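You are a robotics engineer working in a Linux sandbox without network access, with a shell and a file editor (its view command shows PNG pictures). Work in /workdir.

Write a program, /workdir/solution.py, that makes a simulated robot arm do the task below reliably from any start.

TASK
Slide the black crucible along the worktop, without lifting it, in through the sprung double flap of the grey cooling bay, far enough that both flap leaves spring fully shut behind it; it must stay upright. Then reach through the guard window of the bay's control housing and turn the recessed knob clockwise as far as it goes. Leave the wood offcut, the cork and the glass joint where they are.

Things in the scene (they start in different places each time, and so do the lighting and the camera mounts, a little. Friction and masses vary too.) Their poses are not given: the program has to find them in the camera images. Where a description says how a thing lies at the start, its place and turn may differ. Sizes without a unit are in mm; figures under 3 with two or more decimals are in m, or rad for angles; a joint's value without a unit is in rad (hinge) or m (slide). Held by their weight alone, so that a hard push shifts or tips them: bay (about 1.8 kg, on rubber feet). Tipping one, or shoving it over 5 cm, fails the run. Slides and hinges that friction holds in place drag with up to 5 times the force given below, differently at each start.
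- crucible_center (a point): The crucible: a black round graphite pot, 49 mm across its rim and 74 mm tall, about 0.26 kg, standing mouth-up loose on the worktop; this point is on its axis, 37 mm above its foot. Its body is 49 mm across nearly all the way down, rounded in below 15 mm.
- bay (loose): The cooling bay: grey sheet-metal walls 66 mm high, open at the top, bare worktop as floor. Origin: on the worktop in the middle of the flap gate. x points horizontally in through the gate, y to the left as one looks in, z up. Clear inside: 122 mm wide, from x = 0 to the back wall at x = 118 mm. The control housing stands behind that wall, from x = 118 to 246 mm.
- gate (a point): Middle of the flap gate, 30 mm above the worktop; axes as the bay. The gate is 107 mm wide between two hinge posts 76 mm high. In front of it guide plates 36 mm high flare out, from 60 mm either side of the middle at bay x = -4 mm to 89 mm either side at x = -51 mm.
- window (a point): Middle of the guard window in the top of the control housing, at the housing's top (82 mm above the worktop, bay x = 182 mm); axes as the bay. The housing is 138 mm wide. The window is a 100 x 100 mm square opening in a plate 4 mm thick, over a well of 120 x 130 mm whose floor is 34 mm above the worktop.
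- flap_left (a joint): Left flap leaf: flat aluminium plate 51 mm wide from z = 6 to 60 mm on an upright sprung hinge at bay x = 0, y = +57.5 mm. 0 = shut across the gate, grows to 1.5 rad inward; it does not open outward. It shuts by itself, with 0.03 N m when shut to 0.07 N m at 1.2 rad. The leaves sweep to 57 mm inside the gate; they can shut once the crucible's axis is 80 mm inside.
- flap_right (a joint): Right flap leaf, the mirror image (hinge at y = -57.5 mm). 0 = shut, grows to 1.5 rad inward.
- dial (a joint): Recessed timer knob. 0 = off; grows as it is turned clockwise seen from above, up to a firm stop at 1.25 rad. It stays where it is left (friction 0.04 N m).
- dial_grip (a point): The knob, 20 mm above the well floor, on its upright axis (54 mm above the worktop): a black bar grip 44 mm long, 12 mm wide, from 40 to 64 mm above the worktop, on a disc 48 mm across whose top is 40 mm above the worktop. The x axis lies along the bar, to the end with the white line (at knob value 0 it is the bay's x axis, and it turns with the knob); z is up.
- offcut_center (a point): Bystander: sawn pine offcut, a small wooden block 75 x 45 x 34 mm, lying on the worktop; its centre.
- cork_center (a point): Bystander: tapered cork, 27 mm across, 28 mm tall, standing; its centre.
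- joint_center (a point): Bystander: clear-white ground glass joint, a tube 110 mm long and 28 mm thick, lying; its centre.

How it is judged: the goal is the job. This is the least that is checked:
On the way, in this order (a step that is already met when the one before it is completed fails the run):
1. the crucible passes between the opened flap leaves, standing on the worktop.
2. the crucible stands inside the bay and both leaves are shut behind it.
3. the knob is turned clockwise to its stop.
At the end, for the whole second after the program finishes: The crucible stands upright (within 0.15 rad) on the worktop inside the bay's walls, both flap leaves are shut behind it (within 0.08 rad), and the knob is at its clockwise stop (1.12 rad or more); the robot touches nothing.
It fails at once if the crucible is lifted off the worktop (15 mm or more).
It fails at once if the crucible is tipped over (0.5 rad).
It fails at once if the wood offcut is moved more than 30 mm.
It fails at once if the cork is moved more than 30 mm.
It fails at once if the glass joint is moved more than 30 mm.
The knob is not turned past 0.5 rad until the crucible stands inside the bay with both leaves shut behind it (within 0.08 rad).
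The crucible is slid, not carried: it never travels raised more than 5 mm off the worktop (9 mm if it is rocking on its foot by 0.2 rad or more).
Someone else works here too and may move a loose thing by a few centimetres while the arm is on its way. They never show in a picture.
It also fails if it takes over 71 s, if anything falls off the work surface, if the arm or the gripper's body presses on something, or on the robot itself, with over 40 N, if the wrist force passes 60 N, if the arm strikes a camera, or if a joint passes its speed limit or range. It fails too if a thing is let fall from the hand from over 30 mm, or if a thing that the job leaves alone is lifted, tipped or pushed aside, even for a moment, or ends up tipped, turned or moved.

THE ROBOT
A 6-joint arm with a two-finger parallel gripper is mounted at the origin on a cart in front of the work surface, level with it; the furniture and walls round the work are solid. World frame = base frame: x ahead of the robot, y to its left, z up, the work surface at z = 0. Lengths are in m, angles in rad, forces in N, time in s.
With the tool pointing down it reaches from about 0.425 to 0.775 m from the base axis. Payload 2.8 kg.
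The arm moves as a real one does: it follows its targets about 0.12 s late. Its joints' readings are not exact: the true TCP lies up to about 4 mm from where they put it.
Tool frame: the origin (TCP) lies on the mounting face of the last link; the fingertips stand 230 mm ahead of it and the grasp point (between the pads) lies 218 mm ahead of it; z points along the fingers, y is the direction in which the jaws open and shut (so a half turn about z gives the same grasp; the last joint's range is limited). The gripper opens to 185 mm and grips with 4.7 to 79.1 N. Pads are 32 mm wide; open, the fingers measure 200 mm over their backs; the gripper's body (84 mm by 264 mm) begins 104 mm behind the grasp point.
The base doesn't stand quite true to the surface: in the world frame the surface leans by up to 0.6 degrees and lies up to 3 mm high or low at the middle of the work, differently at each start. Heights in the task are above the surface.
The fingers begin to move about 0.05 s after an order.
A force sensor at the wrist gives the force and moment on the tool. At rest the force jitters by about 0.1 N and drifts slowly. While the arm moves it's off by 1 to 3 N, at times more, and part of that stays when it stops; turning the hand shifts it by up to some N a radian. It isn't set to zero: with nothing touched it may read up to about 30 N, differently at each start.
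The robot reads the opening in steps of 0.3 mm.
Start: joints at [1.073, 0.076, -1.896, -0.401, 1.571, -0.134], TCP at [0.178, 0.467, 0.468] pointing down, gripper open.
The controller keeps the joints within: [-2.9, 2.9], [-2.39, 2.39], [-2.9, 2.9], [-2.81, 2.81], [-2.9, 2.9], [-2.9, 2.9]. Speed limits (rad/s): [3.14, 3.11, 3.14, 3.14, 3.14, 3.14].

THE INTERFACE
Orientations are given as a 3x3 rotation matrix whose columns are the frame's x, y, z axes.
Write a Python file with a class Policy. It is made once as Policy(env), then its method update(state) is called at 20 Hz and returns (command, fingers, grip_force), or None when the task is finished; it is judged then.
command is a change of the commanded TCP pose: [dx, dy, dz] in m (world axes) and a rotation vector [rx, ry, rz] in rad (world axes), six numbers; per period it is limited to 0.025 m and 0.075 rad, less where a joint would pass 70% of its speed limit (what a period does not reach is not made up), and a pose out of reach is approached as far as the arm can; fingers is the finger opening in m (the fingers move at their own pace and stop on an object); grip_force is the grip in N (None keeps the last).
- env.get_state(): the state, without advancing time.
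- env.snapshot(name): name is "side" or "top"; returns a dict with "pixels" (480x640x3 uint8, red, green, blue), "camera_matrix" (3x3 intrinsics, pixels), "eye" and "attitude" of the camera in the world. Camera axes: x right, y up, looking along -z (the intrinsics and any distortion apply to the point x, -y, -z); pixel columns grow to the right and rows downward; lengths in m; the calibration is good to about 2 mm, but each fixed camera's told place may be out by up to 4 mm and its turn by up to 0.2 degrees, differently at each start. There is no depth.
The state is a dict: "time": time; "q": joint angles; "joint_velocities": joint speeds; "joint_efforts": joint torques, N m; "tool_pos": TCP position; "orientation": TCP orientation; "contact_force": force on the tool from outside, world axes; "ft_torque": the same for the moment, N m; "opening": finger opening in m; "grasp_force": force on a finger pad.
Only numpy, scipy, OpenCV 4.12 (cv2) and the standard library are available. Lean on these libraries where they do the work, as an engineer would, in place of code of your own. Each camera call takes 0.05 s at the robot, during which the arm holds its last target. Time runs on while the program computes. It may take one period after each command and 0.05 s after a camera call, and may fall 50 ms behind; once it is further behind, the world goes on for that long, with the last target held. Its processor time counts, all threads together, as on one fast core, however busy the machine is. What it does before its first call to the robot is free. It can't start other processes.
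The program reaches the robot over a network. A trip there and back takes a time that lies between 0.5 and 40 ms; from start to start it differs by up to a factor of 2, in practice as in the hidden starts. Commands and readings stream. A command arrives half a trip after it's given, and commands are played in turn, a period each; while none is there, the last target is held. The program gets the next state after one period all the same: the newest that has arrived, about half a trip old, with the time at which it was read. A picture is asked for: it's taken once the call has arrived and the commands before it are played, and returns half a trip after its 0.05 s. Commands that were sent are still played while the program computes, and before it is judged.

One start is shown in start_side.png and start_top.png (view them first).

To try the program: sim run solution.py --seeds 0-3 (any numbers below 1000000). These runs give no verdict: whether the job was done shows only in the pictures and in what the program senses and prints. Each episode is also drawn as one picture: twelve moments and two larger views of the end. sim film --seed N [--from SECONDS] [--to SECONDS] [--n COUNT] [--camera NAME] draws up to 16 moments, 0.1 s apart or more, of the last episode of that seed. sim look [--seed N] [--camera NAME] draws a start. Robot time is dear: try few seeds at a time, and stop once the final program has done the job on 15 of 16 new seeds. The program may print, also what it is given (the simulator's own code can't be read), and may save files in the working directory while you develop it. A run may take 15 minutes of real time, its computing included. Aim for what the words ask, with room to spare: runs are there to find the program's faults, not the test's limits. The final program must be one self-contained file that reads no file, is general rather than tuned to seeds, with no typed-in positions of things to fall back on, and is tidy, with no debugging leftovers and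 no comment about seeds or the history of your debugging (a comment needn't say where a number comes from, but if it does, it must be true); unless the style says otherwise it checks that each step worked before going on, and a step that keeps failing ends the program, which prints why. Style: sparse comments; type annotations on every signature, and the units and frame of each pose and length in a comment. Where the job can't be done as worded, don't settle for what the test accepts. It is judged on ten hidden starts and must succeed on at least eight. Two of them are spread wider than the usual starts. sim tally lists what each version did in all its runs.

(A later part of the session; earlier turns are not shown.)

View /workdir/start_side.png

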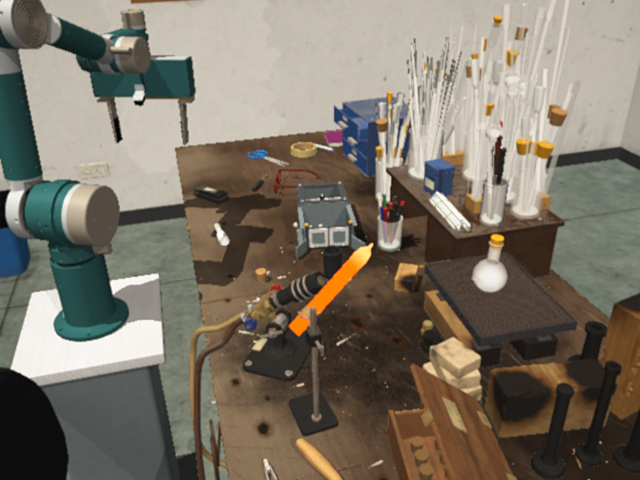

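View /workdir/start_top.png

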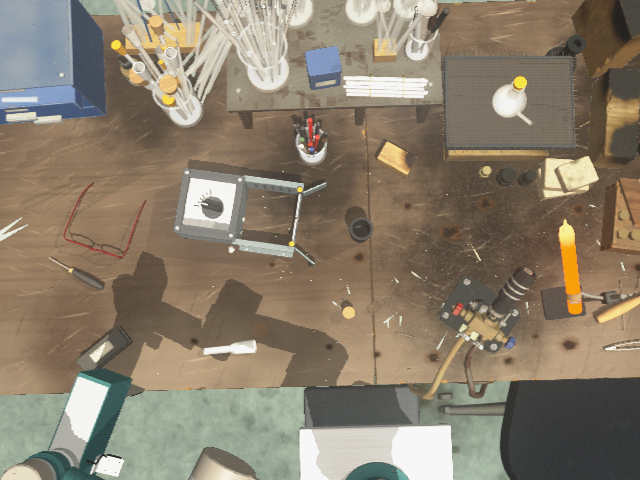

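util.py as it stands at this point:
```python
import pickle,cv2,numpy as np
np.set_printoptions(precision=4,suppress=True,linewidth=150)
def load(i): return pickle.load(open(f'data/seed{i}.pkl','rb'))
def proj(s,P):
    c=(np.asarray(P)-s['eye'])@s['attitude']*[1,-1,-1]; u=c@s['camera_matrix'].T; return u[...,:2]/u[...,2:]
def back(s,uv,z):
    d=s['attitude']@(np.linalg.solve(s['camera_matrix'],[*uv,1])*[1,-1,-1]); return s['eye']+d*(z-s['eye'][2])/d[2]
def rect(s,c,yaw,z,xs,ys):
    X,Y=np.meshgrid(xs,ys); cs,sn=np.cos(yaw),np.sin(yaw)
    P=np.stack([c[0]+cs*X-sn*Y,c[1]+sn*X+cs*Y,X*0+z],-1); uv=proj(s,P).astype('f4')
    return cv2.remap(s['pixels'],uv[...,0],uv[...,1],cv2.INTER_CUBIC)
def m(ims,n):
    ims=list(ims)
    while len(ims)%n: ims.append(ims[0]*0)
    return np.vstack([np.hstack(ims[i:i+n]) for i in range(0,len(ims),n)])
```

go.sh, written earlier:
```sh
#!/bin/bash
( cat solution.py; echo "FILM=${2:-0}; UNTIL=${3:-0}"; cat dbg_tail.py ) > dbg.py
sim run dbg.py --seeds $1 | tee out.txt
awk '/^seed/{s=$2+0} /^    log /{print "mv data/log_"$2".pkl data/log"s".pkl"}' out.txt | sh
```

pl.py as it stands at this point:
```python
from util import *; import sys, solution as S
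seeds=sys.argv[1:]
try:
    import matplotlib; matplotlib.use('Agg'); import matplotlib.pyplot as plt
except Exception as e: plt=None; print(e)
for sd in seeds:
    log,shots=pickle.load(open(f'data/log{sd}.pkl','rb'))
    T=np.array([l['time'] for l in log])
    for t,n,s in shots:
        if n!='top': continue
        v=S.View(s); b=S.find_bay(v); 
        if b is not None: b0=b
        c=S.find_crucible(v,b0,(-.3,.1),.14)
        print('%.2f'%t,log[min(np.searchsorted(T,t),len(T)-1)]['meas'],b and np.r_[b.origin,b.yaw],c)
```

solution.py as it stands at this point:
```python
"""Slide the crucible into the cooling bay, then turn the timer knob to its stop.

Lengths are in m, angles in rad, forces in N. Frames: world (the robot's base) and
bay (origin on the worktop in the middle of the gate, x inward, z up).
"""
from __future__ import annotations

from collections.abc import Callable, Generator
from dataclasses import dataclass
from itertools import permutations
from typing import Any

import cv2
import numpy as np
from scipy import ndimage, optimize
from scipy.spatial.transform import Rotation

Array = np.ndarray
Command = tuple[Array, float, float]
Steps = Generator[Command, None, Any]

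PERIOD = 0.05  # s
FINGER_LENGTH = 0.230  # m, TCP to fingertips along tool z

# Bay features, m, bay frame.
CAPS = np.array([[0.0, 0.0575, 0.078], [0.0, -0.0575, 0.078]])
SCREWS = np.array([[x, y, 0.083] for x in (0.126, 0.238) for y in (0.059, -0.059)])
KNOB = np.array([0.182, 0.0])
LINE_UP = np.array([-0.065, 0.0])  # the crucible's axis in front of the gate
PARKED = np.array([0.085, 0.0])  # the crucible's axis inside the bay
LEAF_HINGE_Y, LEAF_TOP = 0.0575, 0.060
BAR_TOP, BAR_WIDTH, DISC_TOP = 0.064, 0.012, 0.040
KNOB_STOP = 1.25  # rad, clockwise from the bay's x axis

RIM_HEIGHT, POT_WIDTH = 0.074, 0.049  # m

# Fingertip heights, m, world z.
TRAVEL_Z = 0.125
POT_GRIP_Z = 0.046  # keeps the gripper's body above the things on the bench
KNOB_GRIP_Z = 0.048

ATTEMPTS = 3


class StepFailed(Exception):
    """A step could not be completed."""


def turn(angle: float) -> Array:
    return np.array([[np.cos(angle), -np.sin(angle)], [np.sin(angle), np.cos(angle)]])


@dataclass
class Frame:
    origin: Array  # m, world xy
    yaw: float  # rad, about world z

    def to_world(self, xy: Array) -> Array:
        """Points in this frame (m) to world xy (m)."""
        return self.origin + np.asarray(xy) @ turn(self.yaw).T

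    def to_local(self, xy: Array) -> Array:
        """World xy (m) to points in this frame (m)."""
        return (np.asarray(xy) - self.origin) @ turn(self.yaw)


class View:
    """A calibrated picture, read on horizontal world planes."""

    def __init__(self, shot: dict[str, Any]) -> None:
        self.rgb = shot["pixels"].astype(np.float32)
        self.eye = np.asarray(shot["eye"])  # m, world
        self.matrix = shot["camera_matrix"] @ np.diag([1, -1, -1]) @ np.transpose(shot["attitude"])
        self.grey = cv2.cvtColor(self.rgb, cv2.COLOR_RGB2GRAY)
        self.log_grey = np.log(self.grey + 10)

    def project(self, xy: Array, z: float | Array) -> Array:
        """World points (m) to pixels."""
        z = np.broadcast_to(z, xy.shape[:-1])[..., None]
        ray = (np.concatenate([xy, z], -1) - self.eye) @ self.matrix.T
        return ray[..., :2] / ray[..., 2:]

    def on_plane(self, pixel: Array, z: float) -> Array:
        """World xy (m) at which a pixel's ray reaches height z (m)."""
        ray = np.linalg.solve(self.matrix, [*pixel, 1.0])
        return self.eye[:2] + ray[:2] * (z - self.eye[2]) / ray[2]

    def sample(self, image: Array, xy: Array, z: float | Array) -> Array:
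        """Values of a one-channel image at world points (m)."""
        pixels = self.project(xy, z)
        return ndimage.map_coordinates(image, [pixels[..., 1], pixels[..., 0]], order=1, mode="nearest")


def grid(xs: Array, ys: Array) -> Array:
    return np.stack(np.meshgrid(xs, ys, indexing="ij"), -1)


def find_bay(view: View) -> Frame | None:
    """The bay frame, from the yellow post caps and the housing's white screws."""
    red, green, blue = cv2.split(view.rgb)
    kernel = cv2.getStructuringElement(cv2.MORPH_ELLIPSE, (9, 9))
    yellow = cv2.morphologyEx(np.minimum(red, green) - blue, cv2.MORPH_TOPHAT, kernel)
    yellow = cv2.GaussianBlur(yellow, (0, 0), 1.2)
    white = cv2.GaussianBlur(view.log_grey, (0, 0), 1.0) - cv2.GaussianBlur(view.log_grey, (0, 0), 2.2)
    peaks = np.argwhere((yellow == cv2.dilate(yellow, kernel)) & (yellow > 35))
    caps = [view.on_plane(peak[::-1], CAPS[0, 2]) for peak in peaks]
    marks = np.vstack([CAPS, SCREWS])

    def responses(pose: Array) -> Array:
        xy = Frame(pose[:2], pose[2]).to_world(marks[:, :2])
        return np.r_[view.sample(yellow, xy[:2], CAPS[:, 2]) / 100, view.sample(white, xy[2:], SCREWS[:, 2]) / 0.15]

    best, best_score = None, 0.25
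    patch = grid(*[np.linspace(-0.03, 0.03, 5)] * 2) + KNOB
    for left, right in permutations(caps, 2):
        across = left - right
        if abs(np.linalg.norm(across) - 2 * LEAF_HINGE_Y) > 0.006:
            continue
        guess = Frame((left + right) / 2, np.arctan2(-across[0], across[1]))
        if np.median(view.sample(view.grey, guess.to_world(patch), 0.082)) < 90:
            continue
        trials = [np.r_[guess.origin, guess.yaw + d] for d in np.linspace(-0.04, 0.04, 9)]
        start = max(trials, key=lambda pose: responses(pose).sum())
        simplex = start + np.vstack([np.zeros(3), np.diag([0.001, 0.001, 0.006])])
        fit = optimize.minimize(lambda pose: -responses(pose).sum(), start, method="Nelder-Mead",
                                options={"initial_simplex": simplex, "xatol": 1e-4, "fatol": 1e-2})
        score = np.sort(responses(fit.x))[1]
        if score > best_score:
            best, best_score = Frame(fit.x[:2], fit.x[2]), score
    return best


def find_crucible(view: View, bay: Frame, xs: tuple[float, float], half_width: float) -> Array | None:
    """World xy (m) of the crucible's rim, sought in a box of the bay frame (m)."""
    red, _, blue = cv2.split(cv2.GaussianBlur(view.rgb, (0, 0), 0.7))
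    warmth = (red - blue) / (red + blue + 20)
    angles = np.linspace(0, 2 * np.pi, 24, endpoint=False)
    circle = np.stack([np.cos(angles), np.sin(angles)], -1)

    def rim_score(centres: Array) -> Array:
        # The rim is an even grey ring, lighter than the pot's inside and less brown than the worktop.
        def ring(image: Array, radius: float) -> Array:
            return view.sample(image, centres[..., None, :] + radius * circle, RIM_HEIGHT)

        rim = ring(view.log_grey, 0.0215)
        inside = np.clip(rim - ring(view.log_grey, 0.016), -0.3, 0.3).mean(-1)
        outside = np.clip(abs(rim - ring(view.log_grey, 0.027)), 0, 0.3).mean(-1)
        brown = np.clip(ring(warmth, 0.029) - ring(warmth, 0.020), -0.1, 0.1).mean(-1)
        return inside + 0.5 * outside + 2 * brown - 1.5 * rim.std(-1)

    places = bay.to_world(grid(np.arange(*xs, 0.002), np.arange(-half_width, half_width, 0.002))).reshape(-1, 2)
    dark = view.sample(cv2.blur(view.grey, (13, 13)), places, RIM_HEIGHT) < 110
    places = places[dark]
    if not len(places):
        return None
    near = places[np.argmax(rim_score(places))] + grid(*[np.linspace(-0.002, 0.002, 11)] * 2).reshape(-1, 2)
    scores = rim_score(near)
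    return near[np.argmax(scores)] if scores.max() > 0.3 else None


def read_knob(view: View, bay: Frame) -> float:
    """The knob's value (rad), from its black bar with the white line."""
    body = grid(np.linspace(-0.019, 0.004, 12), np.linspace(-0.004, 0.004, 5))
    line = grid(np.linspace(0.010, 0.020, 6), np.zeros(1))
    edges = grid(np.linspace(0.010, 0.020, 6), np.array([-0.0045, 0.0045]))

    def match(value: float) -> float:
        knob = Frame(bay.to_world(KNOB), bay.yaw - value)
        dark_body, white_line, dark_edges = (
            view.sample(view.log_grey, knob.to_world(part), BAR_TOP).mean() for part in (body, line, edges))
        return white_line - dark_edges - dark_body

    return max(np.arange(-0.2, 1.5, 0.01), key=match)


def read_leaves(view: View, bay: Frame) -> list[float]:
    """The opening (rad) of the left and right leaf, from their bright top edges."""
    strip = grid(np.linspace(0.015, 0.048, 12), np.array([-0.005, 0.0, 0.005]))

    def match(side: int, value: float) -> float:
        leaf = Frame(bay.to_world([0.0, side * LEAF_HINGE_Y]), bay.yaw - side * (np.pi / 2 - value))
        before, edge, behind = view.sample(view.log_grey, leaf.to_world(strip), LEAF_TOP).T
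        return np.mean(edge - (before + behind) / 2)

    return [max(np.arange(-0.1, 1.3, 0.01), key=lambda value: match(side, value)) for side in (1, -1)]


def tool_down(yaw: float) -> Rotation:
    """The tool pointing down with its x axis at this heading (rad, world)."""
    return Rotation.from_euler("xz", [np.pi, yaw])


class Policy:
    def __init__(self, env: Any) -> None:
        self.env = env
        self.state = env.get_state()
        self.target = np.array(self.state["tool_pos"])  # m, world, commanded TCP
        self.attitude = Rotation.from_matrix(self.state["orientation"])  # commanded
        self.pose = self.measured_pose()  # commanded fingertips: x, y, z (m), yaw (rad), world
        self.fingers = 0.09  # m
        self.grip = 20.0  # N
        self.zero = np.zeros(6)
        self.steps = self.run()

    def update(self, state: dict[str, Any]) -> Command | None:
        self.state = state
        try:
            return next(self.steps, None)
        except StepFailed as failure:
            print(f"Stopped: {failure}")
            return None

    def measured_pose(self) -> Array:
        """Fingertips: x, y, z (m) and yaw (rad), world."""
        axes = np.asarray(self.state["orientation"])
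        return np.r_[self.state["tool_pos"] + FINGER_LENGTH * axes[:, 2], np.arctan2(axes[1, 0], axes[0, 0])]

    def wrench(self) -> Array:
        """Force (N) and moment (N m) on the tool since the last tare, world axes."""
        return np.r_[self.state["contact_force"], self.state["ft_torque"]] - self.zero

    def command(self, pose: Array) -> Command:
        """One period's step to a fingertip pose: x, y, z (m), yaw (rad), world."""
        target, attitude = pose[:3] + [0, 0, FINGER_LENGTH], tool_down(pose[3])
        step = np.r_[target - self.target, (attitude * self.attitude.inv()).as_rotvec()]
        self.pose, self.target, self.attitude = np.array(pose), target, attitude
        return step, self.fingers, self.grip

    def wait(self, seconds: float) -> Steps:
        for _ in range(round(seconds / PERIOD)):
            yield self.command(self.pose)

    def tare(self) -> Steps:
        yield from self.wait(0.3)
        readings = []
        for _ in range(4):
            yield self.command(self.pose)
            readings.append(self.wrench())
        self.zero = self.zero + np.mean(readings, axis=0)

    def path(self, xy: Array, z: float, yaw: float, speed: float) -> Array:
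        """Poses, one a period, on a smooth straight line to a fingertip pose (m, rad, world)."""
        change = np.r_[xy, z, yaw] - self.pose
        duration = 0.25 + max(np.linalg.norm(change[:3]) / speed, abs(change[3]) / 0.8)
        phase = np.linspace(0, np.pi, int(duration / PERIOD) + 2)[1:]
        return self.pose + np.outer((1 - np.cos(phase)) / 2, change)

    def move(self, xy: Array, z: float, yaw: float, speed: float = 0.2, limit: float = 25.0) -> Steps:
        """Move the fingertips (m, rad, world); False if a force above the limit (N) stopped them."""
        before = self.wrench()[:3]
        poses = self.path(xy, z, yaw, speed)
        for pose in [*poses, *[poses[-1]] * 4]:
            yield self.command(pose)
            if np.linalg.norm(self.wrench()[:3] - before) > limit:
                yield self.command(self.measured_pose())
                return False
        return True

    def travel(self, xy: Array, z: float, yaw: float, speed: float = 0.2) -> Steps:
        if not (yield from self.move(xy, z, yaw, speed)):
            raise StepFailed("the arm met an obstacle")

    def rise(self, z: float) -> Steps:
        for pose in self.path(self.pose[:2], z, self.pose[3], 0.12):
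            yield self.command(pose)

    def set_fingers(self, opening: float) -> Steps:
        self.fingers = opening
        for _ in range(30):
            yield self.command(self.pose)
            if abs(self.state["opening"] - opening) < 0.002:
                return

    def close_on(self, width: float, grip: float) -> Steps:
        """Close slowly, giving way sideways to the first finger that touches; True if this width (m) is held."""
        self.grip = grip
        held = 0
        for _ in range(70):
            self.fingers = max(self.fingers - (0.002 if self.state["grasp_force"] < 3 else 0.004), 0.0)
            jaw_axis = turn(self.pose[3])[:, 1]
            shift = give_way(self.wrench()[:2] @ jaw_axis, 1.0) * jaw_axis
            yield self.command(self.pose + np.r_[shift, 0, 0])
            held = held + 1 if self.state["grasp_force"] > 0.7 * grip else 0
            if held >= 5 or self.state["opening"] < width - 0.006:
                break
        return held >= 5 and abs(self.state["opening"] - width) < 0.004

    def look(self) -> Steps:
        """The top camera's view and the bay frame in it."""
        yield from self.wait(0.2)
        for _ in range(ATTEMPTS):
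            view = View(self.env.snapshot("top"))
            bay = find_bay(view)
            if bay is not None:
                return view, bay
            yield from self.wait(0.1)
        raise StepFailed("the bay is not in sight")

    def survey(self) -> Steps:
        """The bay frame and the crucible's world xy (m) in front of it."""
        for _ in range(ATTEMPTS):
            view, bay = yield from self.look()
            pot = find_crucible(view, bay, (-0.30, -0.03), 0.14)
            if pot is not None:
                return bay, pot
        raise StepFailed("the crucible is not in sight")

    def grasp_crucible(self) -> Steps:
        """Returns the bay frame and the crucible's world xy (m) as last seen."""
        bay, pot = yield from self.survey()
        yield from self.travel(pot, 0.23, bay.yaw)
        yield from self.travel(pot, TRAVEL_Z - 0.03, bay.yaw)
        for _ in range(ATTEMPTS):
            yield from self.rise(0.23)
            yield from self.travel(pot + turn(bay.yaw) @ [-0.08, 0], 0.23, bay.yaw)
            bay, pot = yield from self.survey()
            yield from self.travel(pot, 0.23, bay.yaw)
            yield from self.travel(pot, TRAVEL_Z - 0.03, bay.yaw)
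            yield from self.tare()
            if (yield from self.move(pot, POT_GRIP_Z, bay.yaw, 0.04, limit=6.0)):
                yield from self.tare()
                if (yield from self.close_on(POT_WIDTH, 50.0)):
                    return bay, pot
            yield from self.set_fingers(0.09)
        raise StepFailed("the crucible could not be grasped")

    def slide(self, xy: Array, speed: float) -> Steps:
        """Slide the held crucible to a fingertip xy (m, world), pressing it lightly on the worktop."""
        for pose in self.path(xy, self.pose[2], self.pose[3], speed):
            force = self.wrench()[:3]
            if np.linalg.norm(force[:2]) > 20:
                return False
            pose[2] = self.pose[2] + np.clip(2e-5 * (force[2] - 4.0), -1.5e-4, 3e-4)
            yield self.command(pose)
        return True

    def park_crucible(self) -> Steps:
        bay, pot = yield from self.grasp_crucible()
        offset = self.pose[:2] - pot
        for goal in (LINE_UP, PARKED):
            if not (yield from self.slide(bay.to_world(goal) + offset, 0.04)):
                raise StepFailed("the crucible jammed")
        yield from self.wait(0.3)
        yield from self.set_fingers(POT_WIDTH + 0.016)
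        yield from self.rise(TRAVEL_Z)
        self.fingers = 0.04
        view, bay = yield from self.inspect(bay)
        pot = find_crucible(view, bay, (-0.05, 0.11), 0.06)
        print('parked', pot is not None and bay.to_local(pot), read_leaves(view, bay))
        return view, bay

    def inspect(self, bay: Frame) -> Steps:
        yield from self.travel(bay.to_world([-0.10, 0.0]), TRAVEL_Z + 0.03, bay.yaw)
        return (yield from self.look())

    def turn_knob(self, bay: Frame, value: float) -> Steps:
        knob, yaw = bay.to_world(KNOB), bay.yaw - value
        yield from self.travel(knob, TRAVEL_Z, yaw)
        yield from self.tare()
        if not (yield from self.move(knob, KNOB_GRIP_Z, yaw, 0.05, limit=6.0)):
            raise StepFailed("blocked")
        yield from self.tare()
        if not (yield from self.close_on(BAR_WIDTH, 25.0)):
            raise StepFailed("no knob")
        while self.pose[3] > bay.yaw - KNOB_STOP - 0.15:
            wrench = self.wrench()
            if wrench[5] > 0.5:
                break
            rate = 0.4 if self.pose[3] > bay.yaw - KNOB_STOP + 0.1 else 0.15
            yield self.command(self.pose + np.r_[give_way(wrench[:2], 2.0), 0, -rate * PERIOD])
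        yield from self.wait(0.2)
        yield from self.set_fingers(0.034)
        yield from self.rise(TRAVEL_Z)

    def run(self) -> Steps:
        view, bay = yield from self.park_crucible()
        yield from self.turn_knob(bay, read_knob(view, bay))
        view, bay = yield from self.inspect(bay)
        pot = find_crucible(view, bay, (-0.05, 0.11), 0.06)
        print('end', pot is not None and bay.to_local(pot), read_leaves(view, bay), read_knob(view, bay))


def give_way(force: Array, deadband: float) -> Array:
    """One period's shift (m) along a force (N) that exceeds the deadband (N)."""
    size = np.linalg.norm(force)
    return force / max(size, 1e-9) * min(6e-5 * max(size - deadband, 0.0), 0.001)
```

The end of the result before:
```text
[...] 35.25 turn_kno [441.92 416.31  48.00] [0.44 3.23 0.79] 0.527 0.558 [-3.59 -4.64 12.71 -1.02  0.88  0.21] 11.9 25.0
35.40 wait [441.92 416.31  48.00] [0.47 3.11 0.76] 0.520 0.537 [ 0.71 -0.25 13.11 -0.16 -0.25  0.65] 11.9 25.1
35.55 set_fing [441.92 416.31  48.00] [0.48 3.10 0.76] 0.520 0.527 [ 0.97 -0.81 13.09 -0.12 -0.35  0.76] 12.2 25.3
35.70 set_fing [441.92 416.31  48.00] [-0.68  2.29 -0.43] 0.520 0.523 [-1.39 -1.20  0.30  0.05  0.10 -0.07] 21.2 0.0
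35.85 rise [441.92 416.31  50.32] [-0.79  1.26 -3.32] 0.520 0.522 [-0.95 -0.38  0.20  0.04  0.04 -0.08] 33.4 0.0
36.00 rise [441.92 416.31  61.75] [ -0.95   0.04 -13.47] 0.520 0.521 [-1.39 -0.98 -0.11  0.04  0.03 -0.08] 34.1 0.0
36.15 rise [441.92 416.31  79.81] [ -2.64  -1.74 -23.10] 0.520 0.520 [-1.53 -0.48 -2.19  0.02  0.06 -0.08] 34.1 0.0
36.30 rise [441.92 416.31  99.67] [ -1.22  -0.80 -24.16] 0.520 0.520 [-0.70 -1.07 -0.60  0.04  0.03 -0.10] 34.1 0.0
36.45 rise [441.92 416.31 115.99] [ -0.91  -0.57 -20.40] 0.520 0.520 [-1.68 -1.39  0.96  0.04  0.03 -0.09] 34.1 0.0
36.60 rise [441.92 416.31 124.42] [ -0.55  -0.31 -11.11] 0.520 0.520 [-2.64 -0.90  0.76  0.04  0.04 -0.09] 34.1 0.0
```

```bash
cd /workdir; python3 - <<'E'
s=open('solution.py').read()
i=s.index("    def look(self)"); j=s.index("def give_way")
gw=s[j:]
s=s[:i]+'''    def look(self, near: Frame | None) -> Steps:
        """The top camera's view and the bay frame in it."""
        for _ in range(ATTEMPTS):
            yield from self.wait(0.1)
            view = View(self.env.snapshot("top"))
            bay = find_bay(view, near)
            if bay is not None:
                return view, bay
        raise StepFailed("the bay is not in sight")

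    def survey(self, near: Frame | None) -> Steps:
        """The top camera's view, the bay frame and the crucible's world xy (m)."""
        for _ in range(ATTEMPTS):
            view, bay = yield from self.look(near)
            pot = find_crucible(view, bay)
            if pot is not None:
                return view, bay, pot
        raise StepFailed("the crucible is not in sight")

    def survey_from(self, bay: Frame, place: Array, z: float) -> Steps:
        """Survey with the fingertips out of the way, at a bay xy (m) and world height z (m)."""
        if self.pose[2] < z - 0.04:
            yield from self.rise(z)
        yield from self.travel(bay.to_world(place), z, bay.yaw)
        return (yield from self.survey(bay))

    def grasp_crucible(self, bay: Frame, pot: Array) -> Steps:
        """Grasp the crucible last seen at world xy pot (m); returns the bay and where it was grasped."""
        for _ in range(ATTEMPTS):
            x, y = bay.to_local(pot)
            self.fingers = 0.09 if x < -0.06 else 0.07
            yield from self.travel(pot, HIGH_Z, bay.yaw)
            yield from self.travel(pot, TRAVEL_Z - 0.025, bay.yaw)
            # Things may have been moved meanwhile, and the hand hides the crucible: step aside and look.
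            _, bay, pot = yield from self.survey_from(bay, np.array([min(x - 0.09, -0.11), y]), HIGH_Z)
            yield from self.travel(pot, HIGH_Z, bay.yaw)
            yield from self.travel(pot, TRAVEL_Z - 0.025, bay.yaw)
            yield from self.tare()
            if (yield from self.move(pot, POT_GRIP_Z, bay.yaw, 0.04, limit=6.0)):
                yield from self.tare()
                if (yield from self.close_on(POT_WIDTH, 50.0)):
                    return bay, pot
                yield from self.set_fingers(POT_RELEASE)
            yield from self.rise(HIGH_Z)
        raise StepFailed("the crucible could not be grasped")

    def slide(self, poses: Array) -> Steps:
        """Follow fingertip poses (m, rad, world) while pressing the crucible on the worktop; False if it jams."""
        for pose in poses:
            force = self.wrench()[:3]
            if np.linalg.norm(force[:2]) > 15:
                return False
            lift = 1.5e-5 * (force[2] - PRESS) if force[2] > 0 else -1.5e-4
            yield self.command(np.r_[pose[:2], self.pose[2] + min(lift, 2e-4), pose[3]])
        return True

    def park_crucible(self, bay: Frame, pot: Array) -> Steps:
        """Slide the crucible in; returns the view, the bay and the hand's aiming error (m, world xy)."""
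        for _ in range(2):
            bay, pot = yield from self.grasp_crucible(bay, pot)
            hand = self.pose[:2] - pot
            bay = find_bay(View(self.env.snapshot("top")), bay) or bay
            free = yield from self.slide(np.tile(self.pose, (10, 1)))
            for goal in (LINE_UP, PARKED):
                if free and bay.to_local(self.pose[:2] - hand)[0] < goal[0]:
                    free = yield from self.slide(self.path(bay.to_world(goal) + hand, self.pose[2], bay.yaw, 0.035))
            yield from self.slide(np.tile(self.pose, (6, 1)))
            released_at = self.pose[:2]
            yield from self.set_fingers(POT_RELEASE)
            view, bay, pot = yield from self.survey_from(bay, LOOKOUT, TRAVEL_Z)
            if is_parked(view, bay, pot):
                # The jaws centred the crucible, so its place shows the aiming error along them.
                jaw_axis = turn(bay.yaw)[:, 1]
                return view, bay, np.clip((pot - released_at) @ jaw_axis, -0.012, 0.012) * jaw_axis
            yield from self.rise(HIGH_Z)
        raise StepFailed("the crucible is not inside the bay with both leaves shut")

    def twist_to_stop(self, stop_yaw: float) -> Steps:
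        """Turn the held knob about its own axis until it resists near this tool yaw (rad, world)."""
        drag = [0.0]
        while self.pose[3] > stop_yaw - 0.2:
            wrench = self.wrench()
            far = self.pose[3] > stop_yaw + 0.08
            if wrench[5] > (0.6 if far else np.median(drag[-20:]) + 0.25):
                yield self.command(np.r_[self.pose[:3], self.measured_pose()[3]])
                return True
            if far:
                drag.append(wrench[5])
            shift = np.r_[give_way(wrench[:2], 1.5), 0.3 * give_way(wrench[2], 3.0)]
            yield self.command(self.pose + np.r_[shift, -(0.27 if far else 0.1) * PERIOD])
        return False

    def turn_knob(self, view: View, bay: Frame, aim_error: Array) -> Steps:
        """Turn the knob to its stop; aim_error (m, world xy) is where the hand lands off its aim."""
        value = read_knob(view, bay)
        for _ in range(ATTEMPTS):
            knob, yaw = bay.to_world(KNOB) - aim_error, bay.yaw - value
            self.fingers = KNOB_CLEARANCE
            yield from self.travel(knob, TRAVEL_Z, yaw)
            yield from self.tare()
            yield from self.move(knob, KNOB_GRIP_Z, yaw, 0.05, limit=6.0)
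            if self.pose[2] < BAR_TOP - 0.008:
                yield from self.tare()
                if (yield from self.close_on(BAR_WIDTH, 20.0)):
                    yield from self.twist_to_stop(bay.yaw - KNOB_STOP)
                yield from self.set_fingers(BAR_WIDTH + 0.02)
            view, bay, pot = yield from self.survey_from(bay, LOOKOUT, TRAVEL_Z)
            if not is_parked(view, bay, pot):
                raise StepFailed("the crucible or the leaves were disturbed")
            value = read_knob(view, bay)
            if value > KNOB_STOP - 0.08:
                return
        raise StepFailed(f"the knob stays at {value:.2f} rad, short of its stop")

    def run(self) -> Steps:
        _, bay, pot = yield from self.survey(None)
        view, bay, aim_error = yield from self.park_crucible(bay, pot)
        yield from self.turn_knob(view, bay, aim_error)
        print("Done: crucible in the bay, leaves shut, knob at its stop.")
'''
s=s.replace("class Policy:",gw+"\n\nclass Policy:")
s=s.replace("def tool_down",'''def is_parked(view: View, bay: Frame, pot: Array) -> bool:
    """Whether the crucible at world xy pot (m) is well inside the bay with both leaves shut."""
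    x, y = bay.to_local(pot)
    return 0.075 < x < 0.10 and abs(y) < 0.04 and max(read_leaves(view, bay)) < 0.08


def tool_down''')
s=s.replace("def find_bay(view: View) ->","def find_bay(view: View, near: Frame | None) ->")
s=s.replace("    marks = np.vstack","    if near is not None:\n        caps = [cap for cap in caps if np.linalg.norm(cap - near.origin) < 0.16]\n    marks = np.vstack")
s=s.replace("def find_crucible(view: View, bay: Frame, xs: tuple[float, float], half_width: float)","def find_crucible(view: View, bay: Frame)").replace("sought in a box of the bay frame (m)","in front of the gate or inside the bay")
s=s.replace("np.arange(*xs, 0.002), np.arange(-half_width, half_width, 0.002)","np.arange(-0.32, 0.105, 0.003), np.arange(-0.15, 0.15, 0.003)").replace("np.linspace(-0.002, 0.002, 11)","np.linspace(-0.003, 0.003, 13)")
s=s.replace("LEAF_HINGE_Y, LEAF_TOP =","LOOKOUT = np.array([-0.11, 0.0])  # here the hand leaves the whole bay in view\nLEAF_HINGE_Y, LEAF_TOP =")
s=s.replace("BAR_TOP, BAR_WIDTH, DISC_TOP = 0.064, 0.012, 0.040","BAR_TOP, BAR_WIDTH = 0.064, 0.012")
s=s.replace("RIM_HEIGHT, POT_WIDTH = 0.074, 0.049  # m\n","RIM_HEIGHT, POT_WIDTH = 0.074, 0.049  # m\nPOT_RELEASE, KNOB_CLEARANCE = 0.066, 0.044  # m, finger openings\nPRESS = 6.0  # N, holds the sliding crucible on the worktop\n")
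s=s.replace("TRAVEL_Z = 0.125","HIGH_Z = 0.23  # clears the torch\nTRAVEL_Z = 0.125  # clears the bay and the crucible")
s=s.replace("abs(self.state[\"opening\"] - width) < 0.004","abs(self.state[\"opening\"] - width) < 0.006").replace("< width - 0.006:","< width - 0.008:")
open('solution.py','w').write(s)
E
cat > pl.py <<'E'
from util import *; import sys, solution as S
for sd in sys.argv[1:]:
    log,shots=pickle.load(open(f'data/log{sd}.pkl','rb'))
    T=np.array([l['time'] for l in log]); print('== seed',sd,'T=%.1f'%T[-1]); b0=None; last=None
    for t,n,s in shots:
        if n!='top': continue
        v=S.View(s); b=S.find_bay(v,b0); l=log[min(np.searchsorted(T,t),len(T)-1)]
        if b is not None: b0=b
        c=S.find_crucible(v,b0)
        if c is None or b is None:
            if last is not None and b is not None and np.linalg.norm(b.origin-last[:2])<.002: continue
            print(' %.2f'%t,l['meas'][:3],b and np.r_[b.origin,b.yaw],c); continue
        cur=np.r_[b.origin,c]
        if last is None or abs(cur-last).max()>.002 or t>16:
            print(' %.2f'%t,l['meas'][:3],np.r_[b.origin,b.yaw],c,b.to_local(c),'knob %.2f'%S.read_knob(v,b),np.array(S.read_leaves(v,b)))
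        last=cur
    sl=[l for l in log if l['ph'].endswith('slide')][10:]; tw=[l for l in log if 'twist' in l['ph']]
    if sl:
        W=np.array([l['w'] for l in sl]); z=np.array([l['meas'][2] for l in sl])
        print(' slide: Fz %.1f..%.1f, unloaded %.2fs, Fxy %.1f, z range %.1f mm, open %.1f..%.1f'%(W[:,2].min(),W[:,2].max(),(W[:,2]<-1.5).sum()*.05,np.hypot(W[:,0],W[:,1]).max(),np.ptp(z)*1e3,min(l['opening'] for l in sl)*1e3,max(l['opening'] for l in sl)*1e3))
    if tw:
        W=np.array([l['w'] for l in tw]); print(' twist: Fxy %.1f Fz %.1f Mz med %.2f end %.2f, turned %.3f, endval %.3f shift'%(np.hypot(W[:,0],W[:,1]).max(),abs(W[:,2]).max(),np.median(W[:,5]),W[-1,5],tw[0]['meas'][3]-tw[-1]['meas'][3],b0.yaw-tw[-1]['meas'][3]),(tw[-1]['pose']-tw[0]['pose'])[:3]*1e3)
E
./go.sh 2-7 8 12 | grep -v drawn; python3 pl.py 2 3 4 5 6 7
```

```text
seed 2: ran (43.53 s, 0.44 s of it while the program computed)
  peaks (forces smoothed over 0.04 s; joint_speed as a share of its limit): {'wrist_N': 13.19, 'joint_speed': 0.46}
  printed:
    Done: crucible in the bay, leaves shut, knob at its stop.
    log 2fba47
seed 3: ran (44.94 s, 0.45 s of it while the program computed)
  peaks (forces smoothed over 0.04 s; joint_speed as a share of its limit): {'wrist_N': 16.27, 'joint_speed': 0.48}
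  printed:
    Done: crucible in the bay, leaves shut, knob at its stop.
    log 346d07
seed 4: ran (43.27 s, 0.32 s of it while the program computed)
  peaks (forces smoothed over 0.04 s; joint_speed as a share of its limit): {'wrist_N': 15.89, 'joint_speed': 0.46}
  printed:
    Done: crucible in the bay, leaves shut, knob at its stop.
    log b18b07
seed 5: ran (45.37 s, 0.29 s of it while the program computed)
  peaks (forces smoothed over 0.04 s; joint_speed as a share of its limit): {'wrist_N': 17.57, 'joint_speed': 0.48}
  printed:
    Done: crucible in the bay, leaves shut, knob at its stop.
    log 95f10c
seed 6: ran (44.03 s, 0.28 s of it while the program computed)
  peaks (forces smoothed over 0.04 s; joint_speed as a share of its limit): {'wrist_N': 16.05, 'joint_speed': 0.47}
  printed:
    Done: crucible in the bay, leaves shut, knob at its stop.
    log 51abc4
seed 7: ran (43.7 s, 0.38 s of it while the program computed)
  peaks (forces smoothed over 0.04 s; joint_speed as a share of its limit): {'wrist_N': 13.15, 'joint_speed': 0.46}
  printed:
    Done: crucible in the bay, leaves shut, knob at its stop.
    log 3d9e35
6 run
== seed 2 T=42.0
 0.10 [0.1777 0.4669 0.2377] [0.5478 0.1429 1.3641] [ 0.4979 -0.0061] [-0.1561  0.0183] knob 0.04 [-0.03 -0.03]
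 3.15 [0.4123 0.1181 0.2317] None [ 0.498  -0.0064]
 27.39 [0.526  0.0358 0.1258] [0.5481 0.1427 1.365 ] [0.5661 0.22  ] [ 0.0793 -0.0019] knob 0.03 [-0.03 -0.03]
 42.04 [0.526 0.035 0.126] [0.5469 0.143  1.3628] [0.5662 0.2202] [ 0.0795 -0.0029] knob 1.25 [-0.04 -0.03]
 slide: Fz 5.4..13.2, unloaded 0.00s, Fxy 9.0, z range 1.8 mm, open 47.3..47.3
 twist: Fxy 10.7 Fz 8.9 Mz med 0.16 end 0.46, turned 1.219, endval 1.247 shift [ 1.3458 -5.6929 -0.0529]
== seed 3 T=43.4
 0.09 [0.1777 0.4669 0.2377] [0.5547 0.0814 1.6128] [ 0.5674 -0.1107] [-0.1924 -0.0046] knob 0.21 [ 0.01 -0.  ]
 3.23 [0.4011 0.1326 0.2324] None [ 0.5671 -0.111 ]
 29.29 [ 0.5591 -0.0278  0.126 ] [0.5547 0.0814 1.6128] [0.5516 0.1658] [ 0.0845 -0.0005] knob 0.21 [ 0.01 -0.  ]
 43.41 [ 0.5589 -0.0281  0.1264] [0.553  0.0811 1.606 ] [0.55   0.1661] [0.085 0.   ] knob 1.28 [-0.   -0.01]
 slide: Fz -4.2..16.3, unloaded 0.95s, Fxy 5.2, z range 1.5 mm, open 47.0..47.0
 twist: Fxy 8.6 Fz 16.3 Mz med 0.11 end 0.47, turned 1.052, endval 1.256 shift [ 0.0957 -0.7932 -1.1987]
== seed 4 T=41.7
 0.09 [0.1777 0.4669 0.2377] [0.5762 0.1062 1.3566] [ 0.5535 -0.0463] [-0.1539 -0.0102] knob 0.27 [-0. -0.]
 3.12 [0.4211 0.1326 0.2326] None [ 0.554  -0.0463]
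 27.71 [ 0.5531 -0.0005  0.1258] [0.5762 0.1062 1.3566] [0.5877 0.1881] [0.0825 0.0061] knob 0.27 [-0. -0.]
 41.73 [ 0.5531 -0.0003  0.126 ] [0.5751 0.1082 1.3326] [0.5879 0.1879] [0.0805 0.0064] knob 1.29 [-0. -0.]
 slide: Fz 3.7..11.9, unloaded 0.00s, Fxy 7.6, z range 0.7 mm, open 46.7..46.7
 twist: Fxy 7.8 Fz 17.1 Mz med 0.15 end 0.43, turned 1.002, endval 1.248 shift [ 1.5331 -0.7914 -1.832 ]
== seed 5 T=43.9
 0.09 [0.1777 0.4669 0.2377] [0.5018 0.078  1.4579] [ 0.4894 -0.1167] [-0.1949 -0.0096] knob -0.02 [-0.01 -0.  ]
 3.08 [0.366  0.1083 0.2311] None [ 0.4898 -0.1169]
 28.97 [ 0.4891 -0.0306  0.1257] [0.5019 0.0781 1.4581] [0.5104 0.1615] [0.0839 0.0009] knob -0.03 [-0.01 -0.01]
 43.89 [ 0.4898 -0.0312  0.1259] [0.5017 0.0781 1.4588] [0.5102 0.1616] [0.0839 0.0009] knob 1.27 [-0.01 -0.01]
 slide: Fz -3.5..17.1, unloaded 0.75s, Fxy 6.9, z range 3.4 mm, open 47.3..47.3
 twist: Fxy 6.9 Fz 15.3 Mz med 0.17 end 0.42, turned 1.283, endval 1.254 shift [ 3.8118 -0.7908  3.0978]
== seed 6 T=42.5
 0.09 [0.1777 0.4669 0.2377] [0.5715 0.0018 1.5086] [ 0.553  -0.1244] [-0.1271  0.0106] knob 0.20 [-0.03 -0.02]
 3.69 [0.4481 0.0395 0.2317] None [ 0.5531 -0.1241]
 27.48 [ 0.5647 -0.1073  0.1259] [0.5714 0.0018 1.5084] [0.5777 0.0877] [ 0.0861 -0.0009] knob 0.20 [-0.03 -0.02]
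 42.55 [ 0.5645 -0.1077  0.1264] [0.5583 0.0028 1.4233] [0.5776 0.0874] [ 0.0866 -0.0067] knob 1.25 [-0.02 -0.01]
 slide: Fz 1.6..12.1, unloaded 0.00s, Fxy 6.4, z range 0.2 mm, open 46.7..46.7
 twist: Fxy 7.1 Fz 16.8 Mz med -0.11 end 0.13, turned 1.148, endval 1.262 shift [ 4.5422 -2.6794  1.0238]
== seed 7 T=42.2
 0.10 [0.1777 0.4669 0.2377] [0.5691 0.1246 1.4319] [ 0.5156 -0.0475] [-0.1779  0.0291] knob 0.23 [-0.02 -0.01]
 28.30 [0.5541 0.0163 0.1258] [0.5692 0.1246 1.4319] [0.5801 0.2033] [0.0795 0.0001] knob 0.23 [-0.02 -0.01]
 42.22 [0.5543 0.0157 0.126 ] [0.5694 0.1247 1.4361] [0.58  0.203] [0.079 0.   ] knob 1.21 [-0.02 -0.01]
 slide: Fz 4.8..13.2, unloaded 0.00s, Fxy 7.6, z range 2.4 mm, open 47.0..47.0
 twist: Fxy 8.1 Fz 10.5 Mz med 0.01 end 0.34, turned 1.022, endval 1.257 shift [ 2.1655 -2.2273 -0.1858]
```

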